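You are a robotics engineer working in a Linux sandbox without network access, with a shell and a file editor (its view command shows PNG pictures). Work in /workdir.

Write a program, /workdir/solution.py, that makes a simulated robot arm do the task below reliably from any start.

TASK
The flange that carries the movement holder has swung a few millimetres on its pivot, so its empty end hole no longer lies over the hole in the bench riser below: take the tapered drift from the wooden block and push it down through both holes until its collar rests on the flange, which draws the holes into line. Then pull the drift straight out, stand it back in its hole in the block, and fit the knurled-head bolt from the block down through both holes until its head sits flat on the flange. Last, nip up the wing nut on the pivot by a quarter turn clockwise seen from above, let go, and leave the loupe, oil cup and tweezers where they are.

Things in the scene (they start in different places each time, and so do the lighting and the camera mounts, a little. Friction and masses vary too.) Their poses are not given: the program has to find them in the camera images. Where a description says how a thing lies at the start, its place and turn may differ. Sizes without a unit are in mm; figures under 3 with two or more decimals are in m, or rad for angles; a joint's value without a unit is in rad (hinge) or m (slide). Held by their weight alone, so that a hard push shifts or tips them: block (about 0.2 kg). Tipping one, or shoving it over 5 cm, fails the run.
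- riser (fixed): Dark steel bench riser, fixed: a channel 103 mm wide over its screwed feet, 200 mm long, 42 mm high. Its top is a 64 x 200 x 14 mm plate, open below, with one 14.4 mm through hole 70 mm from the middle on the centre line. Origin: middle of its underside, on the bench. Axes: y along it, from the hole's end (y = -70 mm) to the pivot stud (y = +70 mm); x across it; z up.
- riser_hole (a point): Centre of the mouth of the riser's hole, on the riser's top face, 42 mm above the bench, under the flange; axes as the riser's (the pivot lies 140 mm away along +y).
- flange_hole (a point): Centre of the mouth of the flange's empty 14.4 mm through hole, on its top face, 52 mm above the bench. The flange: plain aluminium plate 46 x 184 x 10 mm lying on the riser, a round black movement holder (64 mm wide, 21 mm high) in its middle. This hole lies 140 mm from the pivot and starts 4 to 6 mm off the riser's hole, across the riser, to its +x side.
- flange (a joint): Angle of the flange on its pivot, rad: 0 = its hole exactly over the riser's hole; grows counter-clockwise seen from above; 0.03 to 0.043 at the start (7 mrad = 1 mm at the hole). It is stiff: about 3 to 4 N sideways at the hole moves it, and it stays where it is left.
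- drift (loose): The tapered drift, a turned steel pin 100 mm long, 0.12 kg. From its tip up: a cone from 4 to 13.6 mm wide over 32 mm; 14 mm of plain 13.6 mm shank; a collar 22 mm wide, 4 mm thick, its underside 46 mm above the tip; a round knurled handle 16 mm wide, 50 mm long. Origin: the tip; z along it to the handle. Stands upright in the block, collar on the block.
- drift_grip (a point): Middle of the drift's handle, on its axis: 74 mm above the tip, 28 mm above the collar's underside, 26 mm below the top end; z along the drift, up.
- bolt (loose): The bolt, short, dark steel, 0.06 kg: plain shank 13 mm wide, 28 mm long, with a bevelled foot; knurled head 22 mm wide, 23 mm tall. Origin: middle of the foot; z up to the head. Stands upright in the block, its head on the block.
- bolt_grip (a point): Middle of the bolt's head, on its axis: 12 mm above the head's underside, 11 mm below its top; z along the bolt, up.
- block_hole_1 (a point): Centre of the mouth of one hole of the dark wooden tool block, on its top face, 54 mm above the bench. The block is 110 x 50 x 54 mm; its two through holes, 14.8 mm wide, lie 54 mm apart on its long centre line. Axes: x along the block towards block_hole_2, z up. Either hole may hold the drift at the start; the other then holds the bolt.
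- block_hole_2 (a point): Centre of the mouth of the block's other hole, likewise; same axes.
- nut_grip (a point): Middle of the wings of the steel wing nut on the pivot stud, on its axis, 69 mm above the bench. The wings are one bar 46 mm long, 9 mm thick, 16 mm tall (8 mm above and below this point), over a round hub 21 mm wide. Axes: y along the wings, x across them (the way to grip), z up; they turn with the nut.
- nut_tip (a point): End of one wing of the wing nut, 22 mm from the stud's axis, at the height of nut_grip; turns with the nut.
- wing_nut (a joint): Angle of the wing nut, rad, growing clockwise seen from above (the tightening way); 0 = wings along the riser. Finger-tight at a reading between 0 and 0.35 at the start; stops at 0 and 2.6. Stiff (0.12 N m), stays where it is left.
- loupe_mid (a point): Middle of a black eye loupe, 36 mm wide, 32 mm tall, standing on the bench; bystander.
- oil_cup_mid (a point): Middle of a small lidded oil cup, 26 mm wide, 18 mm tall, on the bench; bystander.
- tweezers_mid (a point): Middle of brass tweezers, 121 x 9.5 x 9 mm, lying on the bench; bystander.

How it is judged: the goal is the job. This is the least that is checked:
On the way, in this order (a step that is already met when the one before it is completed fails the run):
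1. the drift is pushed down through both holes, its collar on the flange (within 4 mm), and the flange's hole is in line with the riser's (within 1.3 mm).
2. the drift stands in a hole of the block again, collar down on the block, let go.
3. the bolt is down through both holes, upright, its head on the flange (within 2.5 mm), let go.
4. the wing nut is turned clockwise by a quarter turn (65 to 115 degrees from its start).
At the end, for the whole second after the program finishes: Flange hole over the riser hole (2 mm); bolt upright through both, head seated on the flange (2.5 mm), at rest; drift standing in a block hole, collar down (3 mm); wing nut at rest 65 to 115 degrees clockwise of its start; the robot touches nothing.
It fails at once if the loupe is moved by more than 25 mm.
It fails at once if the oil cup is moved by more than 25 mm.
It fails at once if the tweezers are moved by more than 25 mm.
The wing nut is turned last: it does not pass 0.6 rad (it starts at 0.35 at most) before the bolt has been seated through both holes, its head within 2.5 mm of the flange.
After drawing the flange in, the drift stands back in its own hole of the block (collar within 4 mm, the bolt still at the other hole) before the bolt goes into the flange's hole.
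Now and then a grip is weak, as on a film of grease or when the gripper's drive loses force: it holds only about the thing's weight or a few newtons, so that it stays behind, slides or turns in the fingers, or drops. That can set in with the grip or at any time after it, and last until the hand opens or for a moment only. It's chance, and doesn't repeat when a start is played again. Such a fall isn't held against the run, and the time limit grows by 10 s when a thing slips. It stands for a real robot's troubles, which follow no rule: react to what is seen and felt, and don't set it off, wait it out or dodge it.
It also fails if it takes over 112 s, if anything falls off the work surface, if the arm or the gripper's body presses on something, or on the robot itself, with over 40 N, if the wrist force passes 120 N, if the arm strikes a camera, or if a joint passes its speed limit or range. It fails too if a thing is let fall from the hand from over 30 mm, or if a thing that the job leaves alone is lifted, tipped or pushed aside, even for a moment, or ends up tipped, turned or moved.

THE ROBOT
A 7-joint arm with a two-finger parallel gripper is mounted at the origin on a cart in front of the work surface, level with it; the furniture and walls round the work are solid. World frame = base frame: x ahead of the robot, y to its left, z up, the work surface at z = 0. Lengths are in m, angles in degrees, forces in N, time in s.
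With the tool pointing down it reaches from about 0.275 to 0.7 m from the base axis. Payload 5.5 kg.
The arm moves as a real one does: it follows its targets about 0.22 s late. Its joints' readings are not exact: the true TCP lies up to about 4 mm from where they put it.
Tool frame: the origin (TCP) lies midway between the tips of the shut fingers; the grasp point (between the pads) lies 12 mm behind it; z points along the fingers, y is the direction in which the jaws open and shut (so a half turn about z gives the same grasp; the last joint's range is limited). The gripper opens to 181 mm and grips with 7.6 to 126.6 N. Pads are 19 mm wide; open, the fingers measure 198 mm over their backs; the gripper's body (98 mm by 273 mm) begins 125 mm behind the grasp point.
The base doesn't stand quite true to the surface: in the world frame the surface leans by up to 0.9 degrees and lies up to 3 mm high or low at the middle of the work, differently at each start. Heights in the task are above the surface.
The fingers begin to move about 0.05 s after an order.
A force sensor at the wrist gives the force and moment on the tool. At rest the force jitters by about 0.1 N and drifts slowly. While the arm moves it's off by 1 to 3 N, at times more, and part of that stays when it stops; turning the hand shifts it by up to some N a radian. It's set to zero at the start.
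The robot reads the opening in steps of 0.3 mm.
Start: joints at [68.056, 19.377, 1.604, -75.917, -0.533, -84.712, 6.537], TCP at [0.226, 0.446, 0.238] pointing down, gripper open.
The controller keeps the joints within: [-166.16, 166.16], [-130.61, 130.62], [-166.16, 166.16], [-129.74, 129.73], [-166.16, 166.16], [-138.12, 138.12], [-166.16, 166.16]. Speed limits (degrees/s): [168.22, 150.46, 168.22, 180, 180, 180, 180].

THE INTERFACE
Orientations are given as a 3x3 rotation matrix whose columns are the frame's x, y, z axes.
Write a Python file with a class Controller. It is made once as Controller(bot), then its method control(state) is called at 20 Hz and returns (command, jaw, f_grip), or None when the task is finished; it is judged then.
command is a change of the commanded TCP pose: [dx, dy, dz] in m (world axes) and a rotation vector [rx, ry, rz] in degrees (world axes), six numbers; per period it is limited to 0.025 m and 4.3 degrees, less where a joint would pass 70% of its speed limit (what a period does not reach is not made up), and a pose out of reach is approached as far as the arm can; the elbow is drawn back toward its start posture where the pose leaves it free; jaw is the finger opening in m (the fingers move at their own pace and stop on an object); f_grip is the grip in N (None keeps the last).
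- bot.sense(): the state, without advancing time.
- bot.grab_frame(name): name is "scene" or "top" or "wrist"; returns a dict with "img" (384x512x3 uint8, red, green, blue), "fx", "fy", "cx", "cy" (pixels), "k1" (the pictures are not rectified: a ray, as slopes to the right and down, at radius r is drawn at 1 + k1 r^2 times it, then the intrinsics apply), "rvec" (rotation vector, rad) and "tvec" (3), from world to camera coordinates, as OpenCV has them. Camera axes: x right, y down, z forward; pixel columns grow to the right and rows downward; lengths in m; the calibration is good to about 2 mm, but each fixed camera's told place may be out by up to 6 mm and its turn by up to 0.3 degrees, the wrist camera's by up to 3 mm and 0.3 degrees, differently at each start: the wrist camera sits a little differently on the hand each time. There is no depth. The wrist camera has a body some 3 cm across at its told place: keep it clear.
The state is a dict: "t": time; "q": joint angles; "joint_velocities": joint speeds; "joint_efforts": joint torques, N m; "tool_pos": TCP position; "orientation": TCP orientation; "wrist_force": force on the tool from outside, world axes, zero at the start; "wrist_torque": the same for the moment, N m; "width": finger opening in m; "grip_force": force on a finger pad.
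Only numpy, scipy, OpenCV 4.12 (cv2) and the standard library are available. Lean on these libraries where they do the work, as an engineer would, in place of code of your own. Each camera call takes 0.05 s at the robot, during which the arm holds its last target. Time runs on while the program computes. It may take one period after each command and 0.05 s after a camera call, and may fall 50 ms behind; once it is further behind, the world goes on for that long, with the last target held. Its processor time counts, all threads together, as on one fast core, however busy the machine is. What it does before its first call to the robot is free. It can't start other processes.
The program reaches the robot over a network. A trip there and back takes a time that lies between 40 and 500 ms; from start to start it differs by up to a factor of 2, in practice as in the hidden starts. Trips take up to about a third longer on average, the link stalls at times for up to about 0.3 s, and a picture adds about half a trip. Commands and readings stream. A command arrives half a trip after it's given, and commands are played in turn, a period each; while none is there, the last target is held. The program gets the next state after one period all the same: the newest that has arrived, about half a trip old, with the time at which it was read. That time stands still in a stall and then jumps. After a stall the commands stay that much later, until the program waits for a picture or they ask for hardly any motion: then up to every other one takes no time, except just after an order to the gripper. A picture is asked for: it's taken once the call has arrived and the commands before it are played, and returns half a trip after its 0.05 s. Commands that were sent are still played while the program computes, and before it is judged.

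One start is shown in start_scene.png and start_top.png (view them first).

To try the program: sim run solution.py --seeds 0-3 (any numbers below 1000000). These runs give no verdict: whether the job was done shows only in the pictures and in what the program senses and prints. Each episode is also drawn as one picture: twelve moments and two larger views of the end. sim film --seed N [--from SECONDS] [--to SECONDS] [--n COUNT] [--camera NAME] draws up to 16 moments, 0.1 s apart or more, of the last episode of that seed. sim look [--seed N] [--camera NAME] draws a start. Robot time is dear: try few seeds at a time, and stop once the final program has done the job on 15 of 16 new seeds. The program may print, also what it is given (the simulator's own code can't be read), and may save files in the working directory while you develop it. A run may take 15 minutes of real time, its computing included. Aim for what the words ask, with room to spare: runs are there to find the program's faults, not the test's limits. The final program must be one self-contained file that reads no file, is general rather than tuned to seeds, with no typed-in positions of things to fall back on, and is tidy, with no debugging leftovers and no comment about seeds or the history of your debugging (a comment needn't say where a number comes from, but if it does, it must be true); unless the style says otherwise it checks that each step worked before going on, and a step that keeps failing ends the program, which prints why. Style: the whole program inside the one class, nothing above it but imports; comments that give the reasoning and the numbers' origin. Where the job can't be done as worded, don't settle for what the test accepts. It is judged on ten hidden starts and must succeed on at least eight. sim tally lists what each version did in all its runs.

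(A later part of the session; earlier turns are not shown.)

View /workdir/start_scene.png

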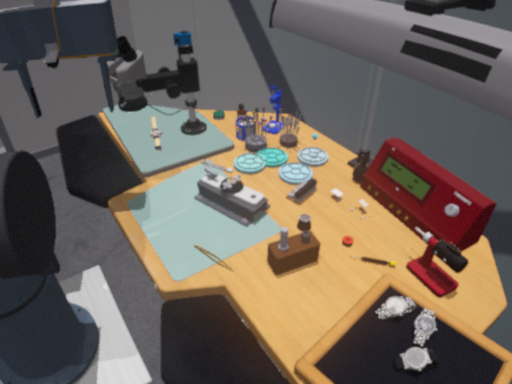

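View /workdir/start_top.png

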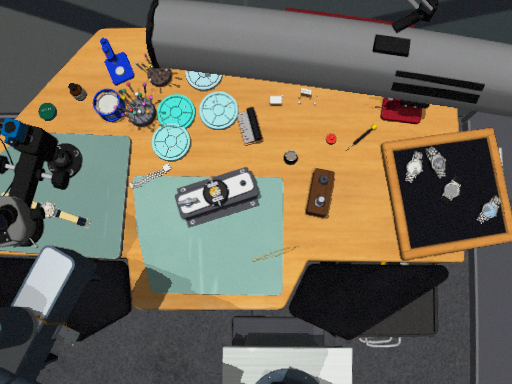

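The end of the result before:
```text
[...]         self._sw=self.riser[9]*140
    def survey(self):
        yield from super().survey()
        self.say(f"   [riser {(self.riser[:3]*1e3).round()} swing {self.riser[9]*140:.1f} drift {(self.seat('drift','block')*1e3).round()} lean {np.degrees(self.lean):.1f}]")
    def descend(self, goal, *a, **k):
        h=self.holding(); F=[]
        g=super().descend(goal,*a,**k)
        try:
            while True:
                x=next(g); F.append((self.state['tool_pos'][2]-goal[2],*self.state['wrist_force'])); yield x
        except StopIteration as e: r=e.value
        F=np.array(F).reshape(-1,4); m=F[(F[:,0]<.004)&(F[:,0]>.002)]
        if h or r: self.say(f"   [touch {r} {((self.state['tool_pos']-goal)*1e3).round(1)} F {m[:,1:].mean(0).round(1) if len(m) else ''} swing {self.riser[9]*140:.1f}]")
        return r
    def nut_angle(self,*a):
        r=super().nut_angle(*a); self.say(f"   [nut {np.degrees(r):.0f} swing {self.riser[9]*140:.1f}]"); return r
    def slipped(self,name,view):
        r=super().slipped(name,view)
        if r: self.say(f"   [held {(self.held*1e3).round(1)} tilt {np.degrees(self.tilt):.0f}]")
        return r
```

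```bash
cd /workdir && sim run solution.py --seeds 100-103
```

```text
seed 100: ran (63.19 s, 1.68 s of it while the program computed)
  peaks (forces smoothed over 0.04 s; joint_speed as a share of its limit): {'wrist_N': 32.16, 'joint_speed': 0.3}
  printed:
     23.1 s  drift seated in the flange
     27.8 s  drift out again, holes 0.5 mm apart
     34.9 s  drift seated in the block
     50.4 s  bolt seated in the flange
     61.2 s  wing nut turned by 88 degrees
     61.2 s  done
seed 101: ran (65.53 s, 1.7 s of it while the program computed)
  peaks (forces smoothed over 0.04 s; joint_speed as a share of its limit): {'wrist_N': 29.89, 'joint_speed': 0.3}
  printed:
     24.0 s  drift seated in the flange
     28.7 s  drift out again, holes 0.3 mm apart
     36.1 s  drift seated in the block
     51.5 s  bolt seated in the flange
     63.5 s  wing nut turned by 88 degrees
     63.5 s  done
seed 102: ran (66.47 s, 1.77 s of it while the program computed)
  peaks (forces smoothed over 0.04 s; joint_speed as a share of its limit): {'wrist_N': 38.02, 'joint_speed': 0.3}
  printed:
     24.5 s  drift seated in the flange
     29.1 s  drift out again, holes 0.8 mm apart
     37.1 s  drift seated in the block
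     53.5 s  bolt seated in the flange
     64.5 s  wing nut turned by 86 degrees
     64.5 s  done
seed 103: ran (66.41 s, 1.68 s of it while the program computed)
  peaks (forces smoothed over 0.04 s; joint_speed as a share of its limit): {'wrist_N': 27.92, 'joint_speed': 0.32}
  printed:
     23.8 s  drift seated in the flange
     28.4 s  drift out again, holes 0.2 mm apart
     35.8 s  drift seated in the block
     52.0 s  bolt seated in the flange
     64.3 s  wing nut turned by 89 degrees
     64.3 s  done
seed 100 drawn, picture: /workdir/pics/film_37_100.png
seed 101 drawn, picture: /workdir/pics/film_37_101.png
seed 102 drawn, picture: /workdir/pics/film_37_102.png
seed 103 drawn, picture: /workdir/pics/film_37_103.png
4 run
```

View /workdir/pics/film_37_100.png

View /workdir/pics/film_37_102.png

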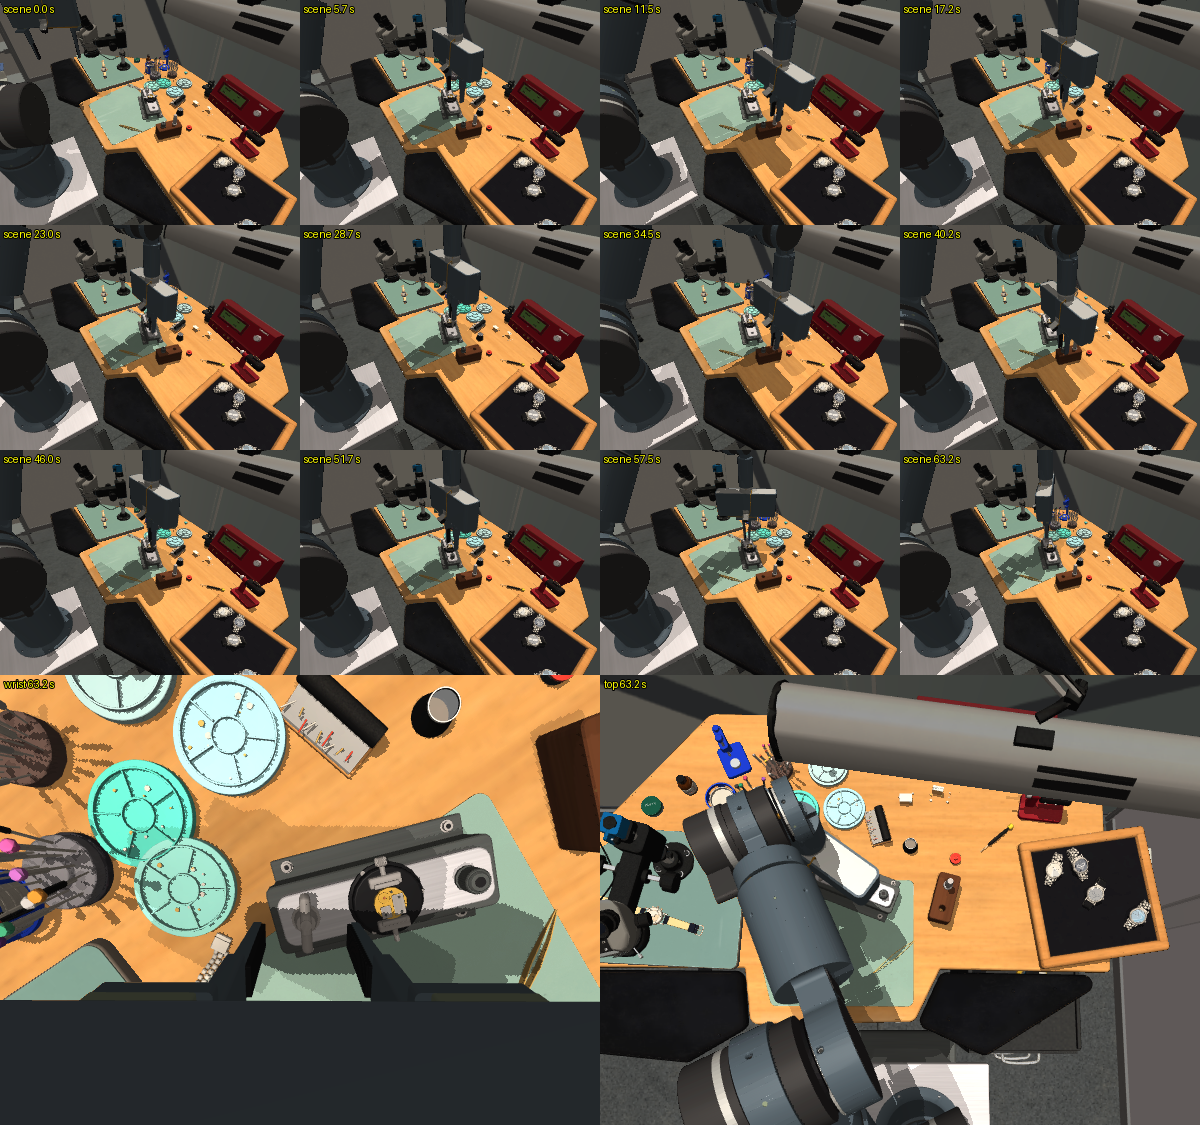

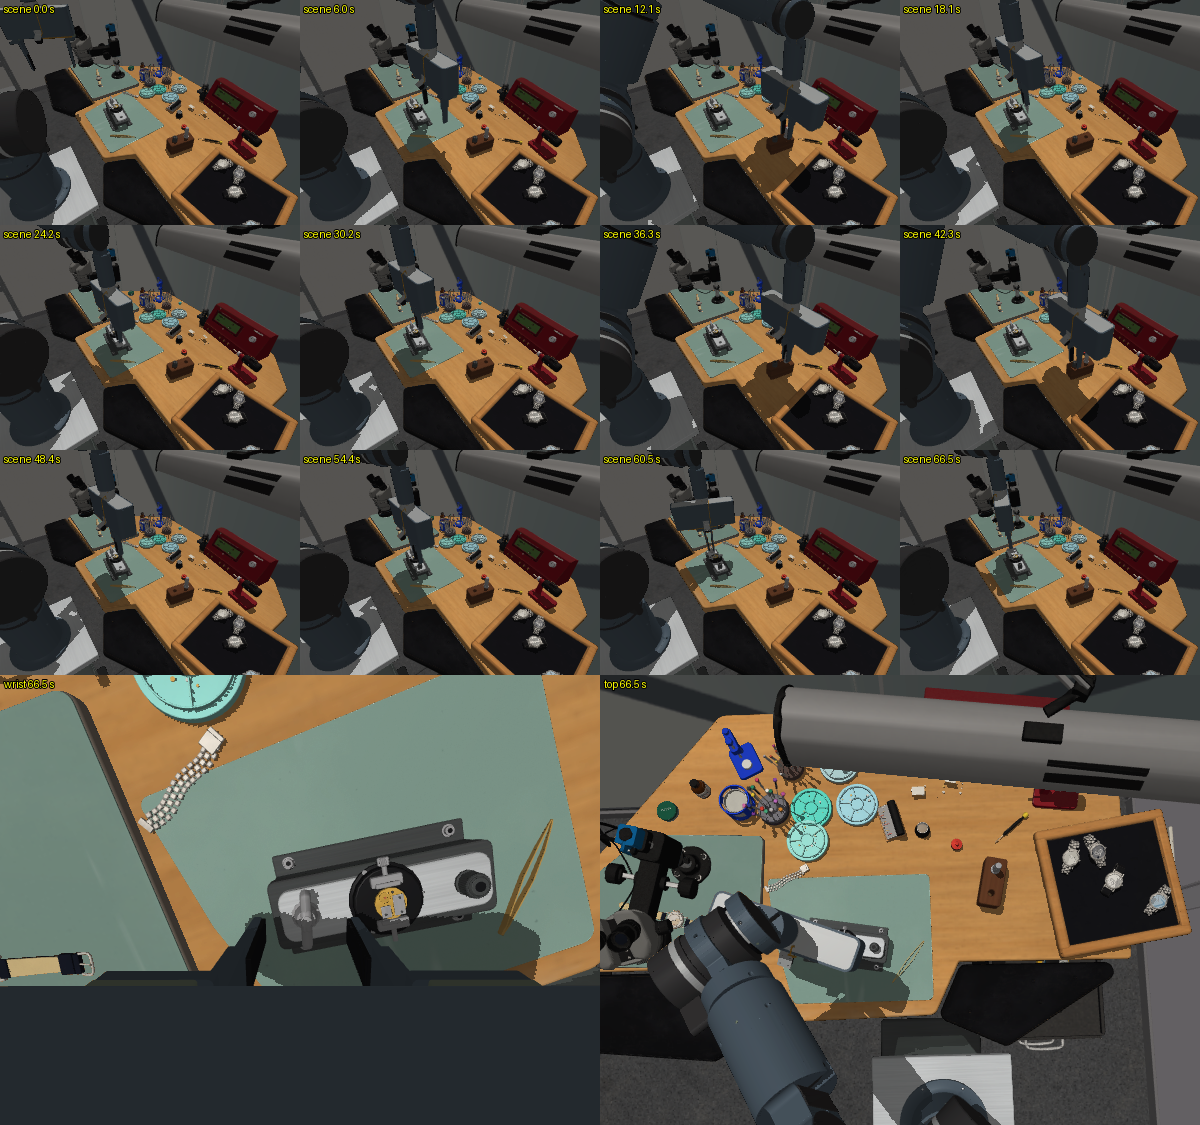

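```bash
cd /workdir && sim run solution.py --seeds 104-107
```

```text
seed 104: ran (84.93 s, 1.71 s of it while the program computed)
  peaks (forces smoothed over 0.04 s; joint_speed as a share of its limit): {'wrist_N': 34.63, 'joint_speed': 0.3}
  printed:
     25.8 s  drift seated in the flange
     30.5 s  drift out again, holes 0.6 mm apart
     41.4 s  drift seated in the block
     50.9 s  poor grip: the bolt goes back into the block to be gripped afresh
     71.1 s  bolt seated in the flange
     82.8 s  wing nut turned by 90 degrees
     82.8 s  done
seed 105: ran (64.1 s, 1.69 s of it while the program computed)
  peaks (forces smoothed over 0.04 s; joint_speed as a share of its limit): {'wrist_N': 32.69, 'joint_speed': 0.3}
  printed:
     23.0 s  drift seated in the flange
     27.5 s  drift out again, holes 0.4 mm apart
     35.0 s  drift seated in the block
     50.9 s  bolt seated in the flange
     62.2 s  wing nut turned by 88 degrees
     62.2 s  done
seed 106: stopped at 51.98 s: the force at the wrist passed 120 N (51.98 s, 1.57 s of it while the program computed)
  peaks (forces smoothed over 0.04 s; joint_speed as a share of its limit): {'wrist_N': 124.41, 'joint_speed': 0.2}
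  printed:
     20.6 s  the drift stopped 61 mm short of its seat
     21.7 s  the drift has moved in the fingers
     25.1 s  the drift stopped 41 mm short of its seat
     26.7 s  the drift has moved in the fingers
     29.7 s  the drift stopped 51 mm short of its seat
     31.2 s  the drift has moved in the fingers
     35.2 s  the drift stopped 27 mm short of its seat
     42.2 s  the drift stopped 21 mm short of its seat
     44.3 s  the drift has moved in the fingers
     50.8 s  drift seated in the flange
seed 107: ran (70.39 s, 1.85 s of it while the program computed)
  peaks (forces smoothed over 0.04 s; joint_speed as a share of its limit): {'wrist_N': 34.5, 'joint_speed': 0.29}
  printed:
     24.7 s  drift seated in the flange
     29.4 s  drift out again, holes 0.0 mm apart
     36.8 s  drift seated in the block
     55.5 s  bolt seated in the flange
     68.3 s  wing nut turned by 90 degrees
     68.3 s  done
seed 104 drawn, picture: /workdir/pics/film_41_104.png
seed 105 drawn, picture: /workdir/pics/film_41_105.png
seed 106 drawn, picture: /workdir/pics/film_41_106.png
seed 107 drawn, picture: /workdir/pics/film_41_107.png
4 run
```

```bash
cd /workdir && sim film --seed 106 --from 13 --to 28 --n 16 --camera wrist
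```

View /workdir/pics/film_41_106.png

```text
picture: /workdir/pics/part_3_106.png
```

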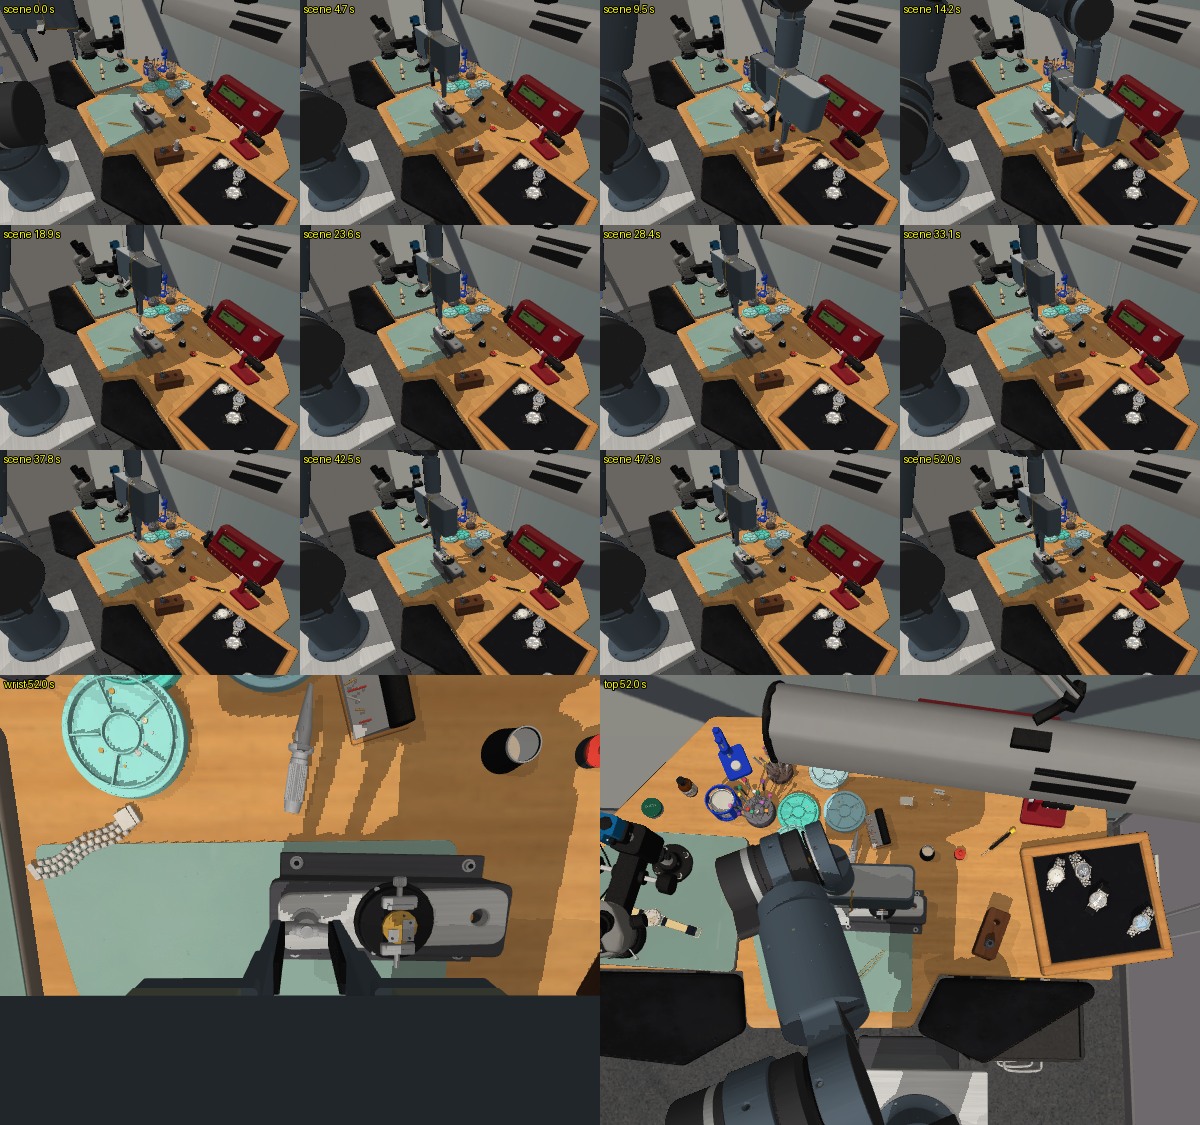

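```bash
cd /workdir && cat rp.py; ls; ls d | wc -l; cat t5.py | head -40
cat solution.py devtail.py > surv.py; cat >> surv.py <<'E'
_B2=Controller
class Controller(_B2):
    def job(self):
        yield from self.survey()
E
sim run surv.py --seeds 106
```

```text
import pickle,numpy as np,cv2,glob,sys
from solution import Controller
np.set_printoptions(precision=2,suppress=True,linewidth=200)
class Bot:
    def grab_frame(s,n):return s.f
    def sense(s):return {'width':s.f['width']}
def load(fn):
    h=open(fn,'rb');log,fr=[],[]
    if '/r_' in fn:log,fr,told=pickle.load(h)
    else:
        try:
            while 1:
                k,x=pickle.load(h);(log if k=='s' else fr).append(x)
        except Exception:pass
        told=fr[0]['told'] if fr else None
    c=Controller(Bot());c.told=told;c.state=log[0];return c,log,fr
def view(c,f):
    for k,x in f['vars'].items():setattr(c,k,x.copy())
    c.where=f.get('where',c.where);c.bot.f=f;return c.snap(f['name'])
def show(log,a,b,k=1):
    for s in log[::k]:
        if a<=s['t']<=b:print(f"{s['t']:.2f}",s['cmd']*1e3,(s['tool_pos']-s['cmd'])*1e3,s['wrist_force'].round(1),s['wrist_torque'],round(s['width']*1e3,1),round(s['grip_force'],1))
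def sheet(frs,fn,k=3,n=5,box=(160,270,210,320)):
    t=[]
    for f in frs:
        i=cv2.resize(f['img'][box[0]:box[1],box[2]:box[3],::-1],None,fx=k,fy=k,interpolation=cv2.INTER_CUBIC);cv2.putText(i,f"{f['t']:.1f}",(3,16),0,.6,(0,0,255),2);t.append(i)
    while len(t)%n:t.append(t[0]*0)
    cv2.imwrite(fn,np.vstack([np.hstack(t[i:i+n]) for i in range(0,len(t),n)]))
L.npy
coarse.py
d
dev.py
devtail.py
inj.py
inj0.py
inj1.py
inj2.py
kin.py
lib.py
m.png
m0.png
m1.png
m2.png
o.txt
o0.txt
o1.txt
o2.txt
off1.py
off2.py
off3.py
pics
probe.py
rp.py
solution.py
start_scene.png
start_top.png
t0.py
t1.py
t2.py
t3.py
t4.py
t5.py
t6.py
t7.py
33
from rp import *
# replay all recorded in-hand pictures and stand checks through the new code
for fn in sorted(glob.glob('d/s_2202*')+glob.glob('d/s_220[789]*')):
    c,log,fr=load(fn);c.say=lambda t:None;o=[]
    for f in fr[5:]:
        if f['name']!='wrist':continue
        v=view(c,f);c.where={k:(x if x in('block','flange') else None) for k,x in f['where'].items()}
        if 0.011<f['width']<.0215:
            name='drift' if f['width']<.018 else 'bolt';c.tilt=0
            if c.slipped(name,v):o.append((name,round(f['t'],1),(c.held*1e3).round(1).tolist(),round(np.degrees(c.tilt))))
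            if v['pos'][2]>.12:
                site='flange' if np.linalg.norm(v['pos'][:2]-c.riser[:2])<.02 else 'block'
        elif f['width']>.03:
            play=np.arange(-0.0025, 0.0026, 0.0005);sh=np.array([(x,y,0) for x in play for y in play]);r=[]
            for name in('drift','bolt'):
              for site in('block','flange'):
                s=c.seat(name,site)
                if np.linalg.norm(v['pos'][:2]-s[:2])<.01:r.append(f"{name[0]}{site[0]}{c.match_piece(name,v,s+sh,np.zeros(len(sh))).max():.2f}")
            o+=r
    print(fn,o)
seed 106: ran (11.01 s, 0.49 s of it while the program computed)
  peaks (forces smoothed over 0.04 s; joint_speed as a share of its limit): {'wrist_N': 1.86, 'joint_speed': 0.2}
  printed:
    /workdir/d/s_223099885.pkl
      9.2 s     [riser [508. 153.  50.] swing 1.2 drift [ 477. -172.   49.] lean 0.0]
seed 106 drawn, picture: /workdir/pics/film_42_106.png
1 run
```

```bash
cd /workdir && cat t0.py | head -40; ls pics | head -80; ls d
cat > t8.py <<'E'
from rp import *
c,log,fr=load('d/s_223099885.pkl')
cv2.imwrite('m.png',np.vstack([np.hstack([cv2.resize(f['img'][...,::-1],None,fx=1.5,fy=1.5) for f in fr[i:i+2]]) for i in (0,2)]))
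E
python t8.py
```

View /workdir/m.png

```text
from rp import *
import time
o=pickle.load(open(glob.glob('d/p0*')[0],'rb'));c=Controller(Bot())
for i in [1,2,3,4,5,6]+list(range(9,39)):
    f=o['top'];f['img']=cv2.imread(f'pics/look_{i}.png')[...,::-1].copy();c.bot.f=f;v=c.snap('top');t=time.process_time()
    print(i,np.hstack(c.find_riser(v,np.array([.48,.03]),.345,.003,np.radians(np.arange(0,360,6)))),np.hstack(c.find_block(v,np.array([.48,.03]),.345,.003,np.radians(np.arange(-90,90,6)))),round(time.process_time()-t,2))
film_12_3.png
film_12_4.png
film_12_5.png
film_12_6.png
film_1_1.png
film_20_10.png
film_20_11.png
film_20_12.png
film_20_5.png
film_20_6.png
film_20_7.png
film_20_8.png
film_20_9.png
film_28_12.png
film_28_13.png
film_28_14.png
film_28_15.png
film_28_16.png
film_28_17.png
film_28_18.png
film_28_7.png
film_29_18.png
film_30_13.png
film_31_16.png
film_32_13.png
film_33_18.png
film_37_100.png
film_37_101.png
film_37_102.png
film_37_103.png
film_3_20.png
film_3_25.png
film_41_104.png
film_41_105.png
film_41_106.png
film_41_107.png
film_42_106.png
film_5_1.png
film_5_20.png
film_7_2.png
film_7_25.png
film_8_3.png
look_1.png
look_10.png
look_11.png
look_12.png
look_13.png
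look_14.png
look_15.png
look_16.png
look_17.png
look_18.png
look_19.png
look_2.png
look_20.png
look_21.png
look_22.png
look_23.png
look_24.png
look_25.png
look_26.png
look_27.png
look_28.png
look_29.png
look_3.png
look_30.png
look_31.png
look_32.png
look_33.png
look_34.png
look_35.png
look_36.png
look_37.png
look_38.png
look_4.png
look_5.png
look_6.png
look_7.png
look_8.png
look_9.png
p0_18119437.pkl
p1_18570161.pkl
p1_18581779.pkl
r_219201655.pkl
r_219201790.pkl
r_219714860.pkl
r_219715214.pkl
s_220120071.pkl
s_220248645.pkl
s_220249946.pkl
s_220250650.pkl
s_220251024.pkl
s_220782973.pkl
s_220783023.pkl
s_220783281.pkl
s_220784741.pkl
s_220818785.pkl
s_220949945.pkl
s_220963142.pkl
s_220984503.pkl
s_221484076.pkl
s_221485014.pkl
s_221486081.pkl
s_221486231.pkl
s_221596165.pkl
s_221667524.pkl
s_221675960.pkl
s_221708097.pkl
s_222008246.pkl
s_222008759.pkl
s_222404979.pkl
s_222404994.pkl
s_222405031.pkl
s_223099885.pkl
```

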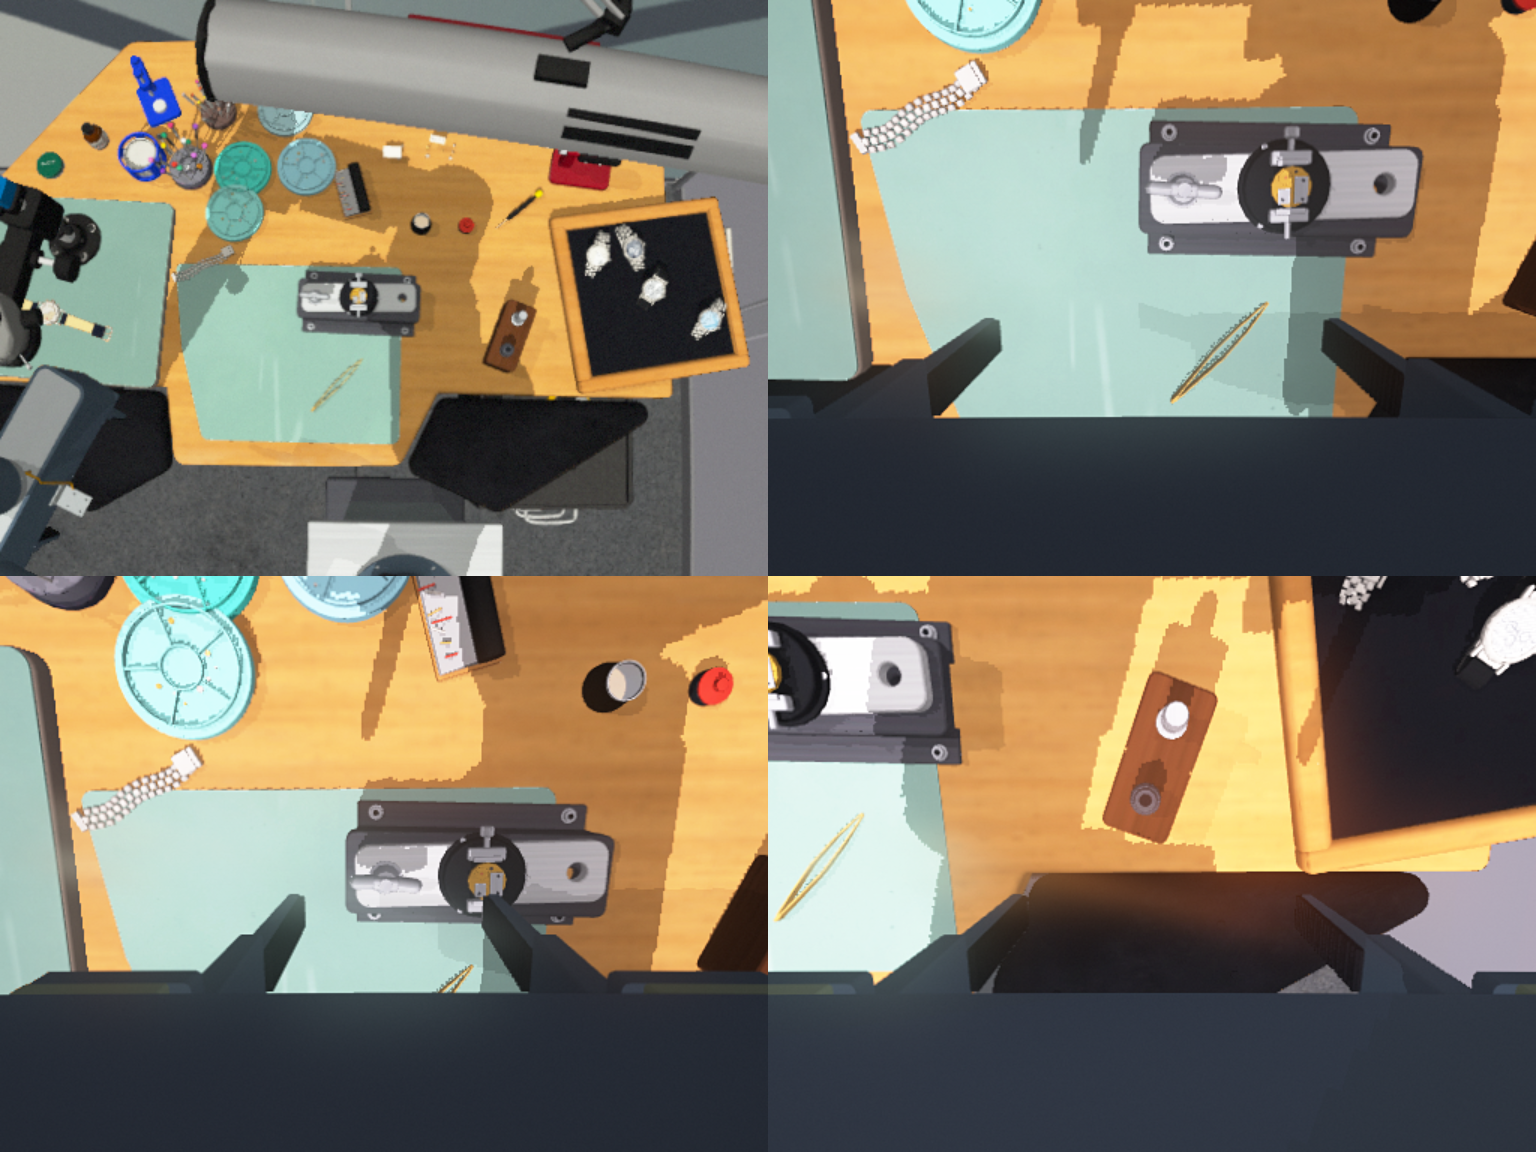

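```bash
cd /workdir && cat > t8.py <<'E'
from rp import *
def spots(c,v,mid,yaw):
    x,y=c.grid(.011,.011,.001); t=cv2.GaussianBlur((np.hypot(x,y)>.007).astype(np.float32),(0,0),1)
    o=[]
    for f in (0,np.pi):
        p=c.plan(v,mid+c.yawed(yaw+f)[:2,:2]@[0,-.07],.052,.018,.001).min(2)
        o.append(cv2.matchTemplate(p,t,cv2.TM_CCOEFF_NORMED).max())
    return np.array(o)
o=pickle.load(open(glob.glob('d/p0*')[0],'rb'));c=Controller(Bot())
A=np.radians(np.arange(0,360,6));R=np.array([.48,.03])
for i in [1,2,3,4,5,6]+list(range(9,39)):
    f=o['top'];f['img']=cv2.imread(f'pics/look_{i}.png')[...,::-1].copy();c.bot.f=f;v=c.snap('top')
    m,y=c.find_riser(v,R,.345,.003,A);print(i,round(np.degrees(y)),spots(c,v,m,y))
for fn in sorted(glob.glob('d/s_*')):
    c,log,fr=load(fn)
    if len(fr)<3:continue
    v=view(c,fr[0]);m,y=c.find_riser(v,R,.345,.003,A);a=spots(c,v,m,y)
    v=view(c,fr[1]);m,y=c.find_riser(v,m,.13,.0015,y+np.radians(np.arange(-8,9,2)))
    print(fn,round(np.degrees(y)),a,spots(c,v,m,y))
E
python t8.py
```

```text
1 24 [0.97 0.55]
2 342 [0.98 0.52]
3 6 [0.97 0.5 ]
4 342 [0.98 0.43]
5 354 [0.96 0.49]
6 354 [0.98 0.62]
9 348 [0.97 0.5 ]
10 18 [0.98 0.58]
11 12 [0.98 0.6 ]
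12 348 [0.99 0.55]
13 348 [0.98 0.67]
14 342 [0.97 0.52]
15 348 [0.97 0.44]
16 18 [0.99 0.46]
17 342 [0.98 0.55]
18 354 [0.98 0.61]
19 354 [0.96 0.55]
20 342 [0.97 0.47]
21 342 [0.96 0.48]
22 6 [0.97 0.5 ]
23 342 [0.98 0.55]
24 6 [0.97 0.49]
25 342 [0.98 0.54]
26 0 [0.98 0.53]
27 354 [0.98 0.49]
28 12 [0.99 0.45]
29 354 [0.98 0.57]
30 342 [0.98 0.63]
31 348 [0.95 0.47]
32 6 [0.98 0.54]
33 0 [0.98 0.57]
34 354 [0.97 0.5 ]
35 348 [0.98 0.53]
36 12 [0.98 0.58]
37 18 [0.97 0.53]
38 0 [0.99 0.61]
d/s_220248645.pkl 6 [0.96 0.51] [0.53 0.49]
d/s_220249946.pkl 344 [0.98 0.49] [0.93 0.54]
d/s_220250650.pkl 352 [0.96 0.5 ] [0.96 0.5 ]
d/s_220251024.pkl 358 [0.97 0.41] [0.95 0.6 ]
d/s_220782973.pkl 358 [0.97 0.41] [0.95 0.59]
d/s_220783023.pkl 352 [0.96 0.5 ] [0.96 0.48]
d/s_220783281.pkl 16 [0.98 0.59] [0.92 0.42]
d/s_220784741.pkl 350 [0.98 0.51] [0.96 0.55]
d/s_220818785.pkl 16 [0.98 0.61] [0.97 0.66]
d/s_220949945.pkl 346 [0.98 0.55] [0.97 0.51]
d/s_220963142.pkl 350 [0.98 0.68] [0.97 0.62]
d/s_220984503.pkl 348 [0.96 0.57] [0.94 0.55]
d/s_221484076.pkl 350 [0.98 0.51] [0.96 0.56]
d/s_221485014.pkl 348 [0.96 0.57] [0.94 0.55]
d/s_221486081.pkl 352 [0.98 0.48] [0.98 0.53]
d/s_221486231.pkl 20 [0.98 0.46] [0.92 0.55]
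d/s_221596165.pkl 342 [0.97 0.55] [0.97 0.51]
d/s_221667524.pkl 356 [0.98 0.62] [0.95 0.6 ]
d/s_221675960.pkl 356 [0.96 0.55] [0.95 0.54]
d/s_221708097.pkl 344 [0.97 0.48] [0.92 0.5 ]
d/s_222008246.pkl 352 [0.98 0.48] [0.97 0.53]
d/s_222008759.pkl 344 [0.97 0.48] [0.92 0.5 ]
d/s_222404979.pkl 356 [0.98 0.62] [0.95 0.6 ]
d/s_222404994.pkl 352 [0.98 0.48] [0.98 0.53]
d/s_222405031.pkl 344 [0.97 0.48] [0.92 0.49]
d/s_223099885.pkl 182 [0.54 0.98] [0.38 0.96]
```

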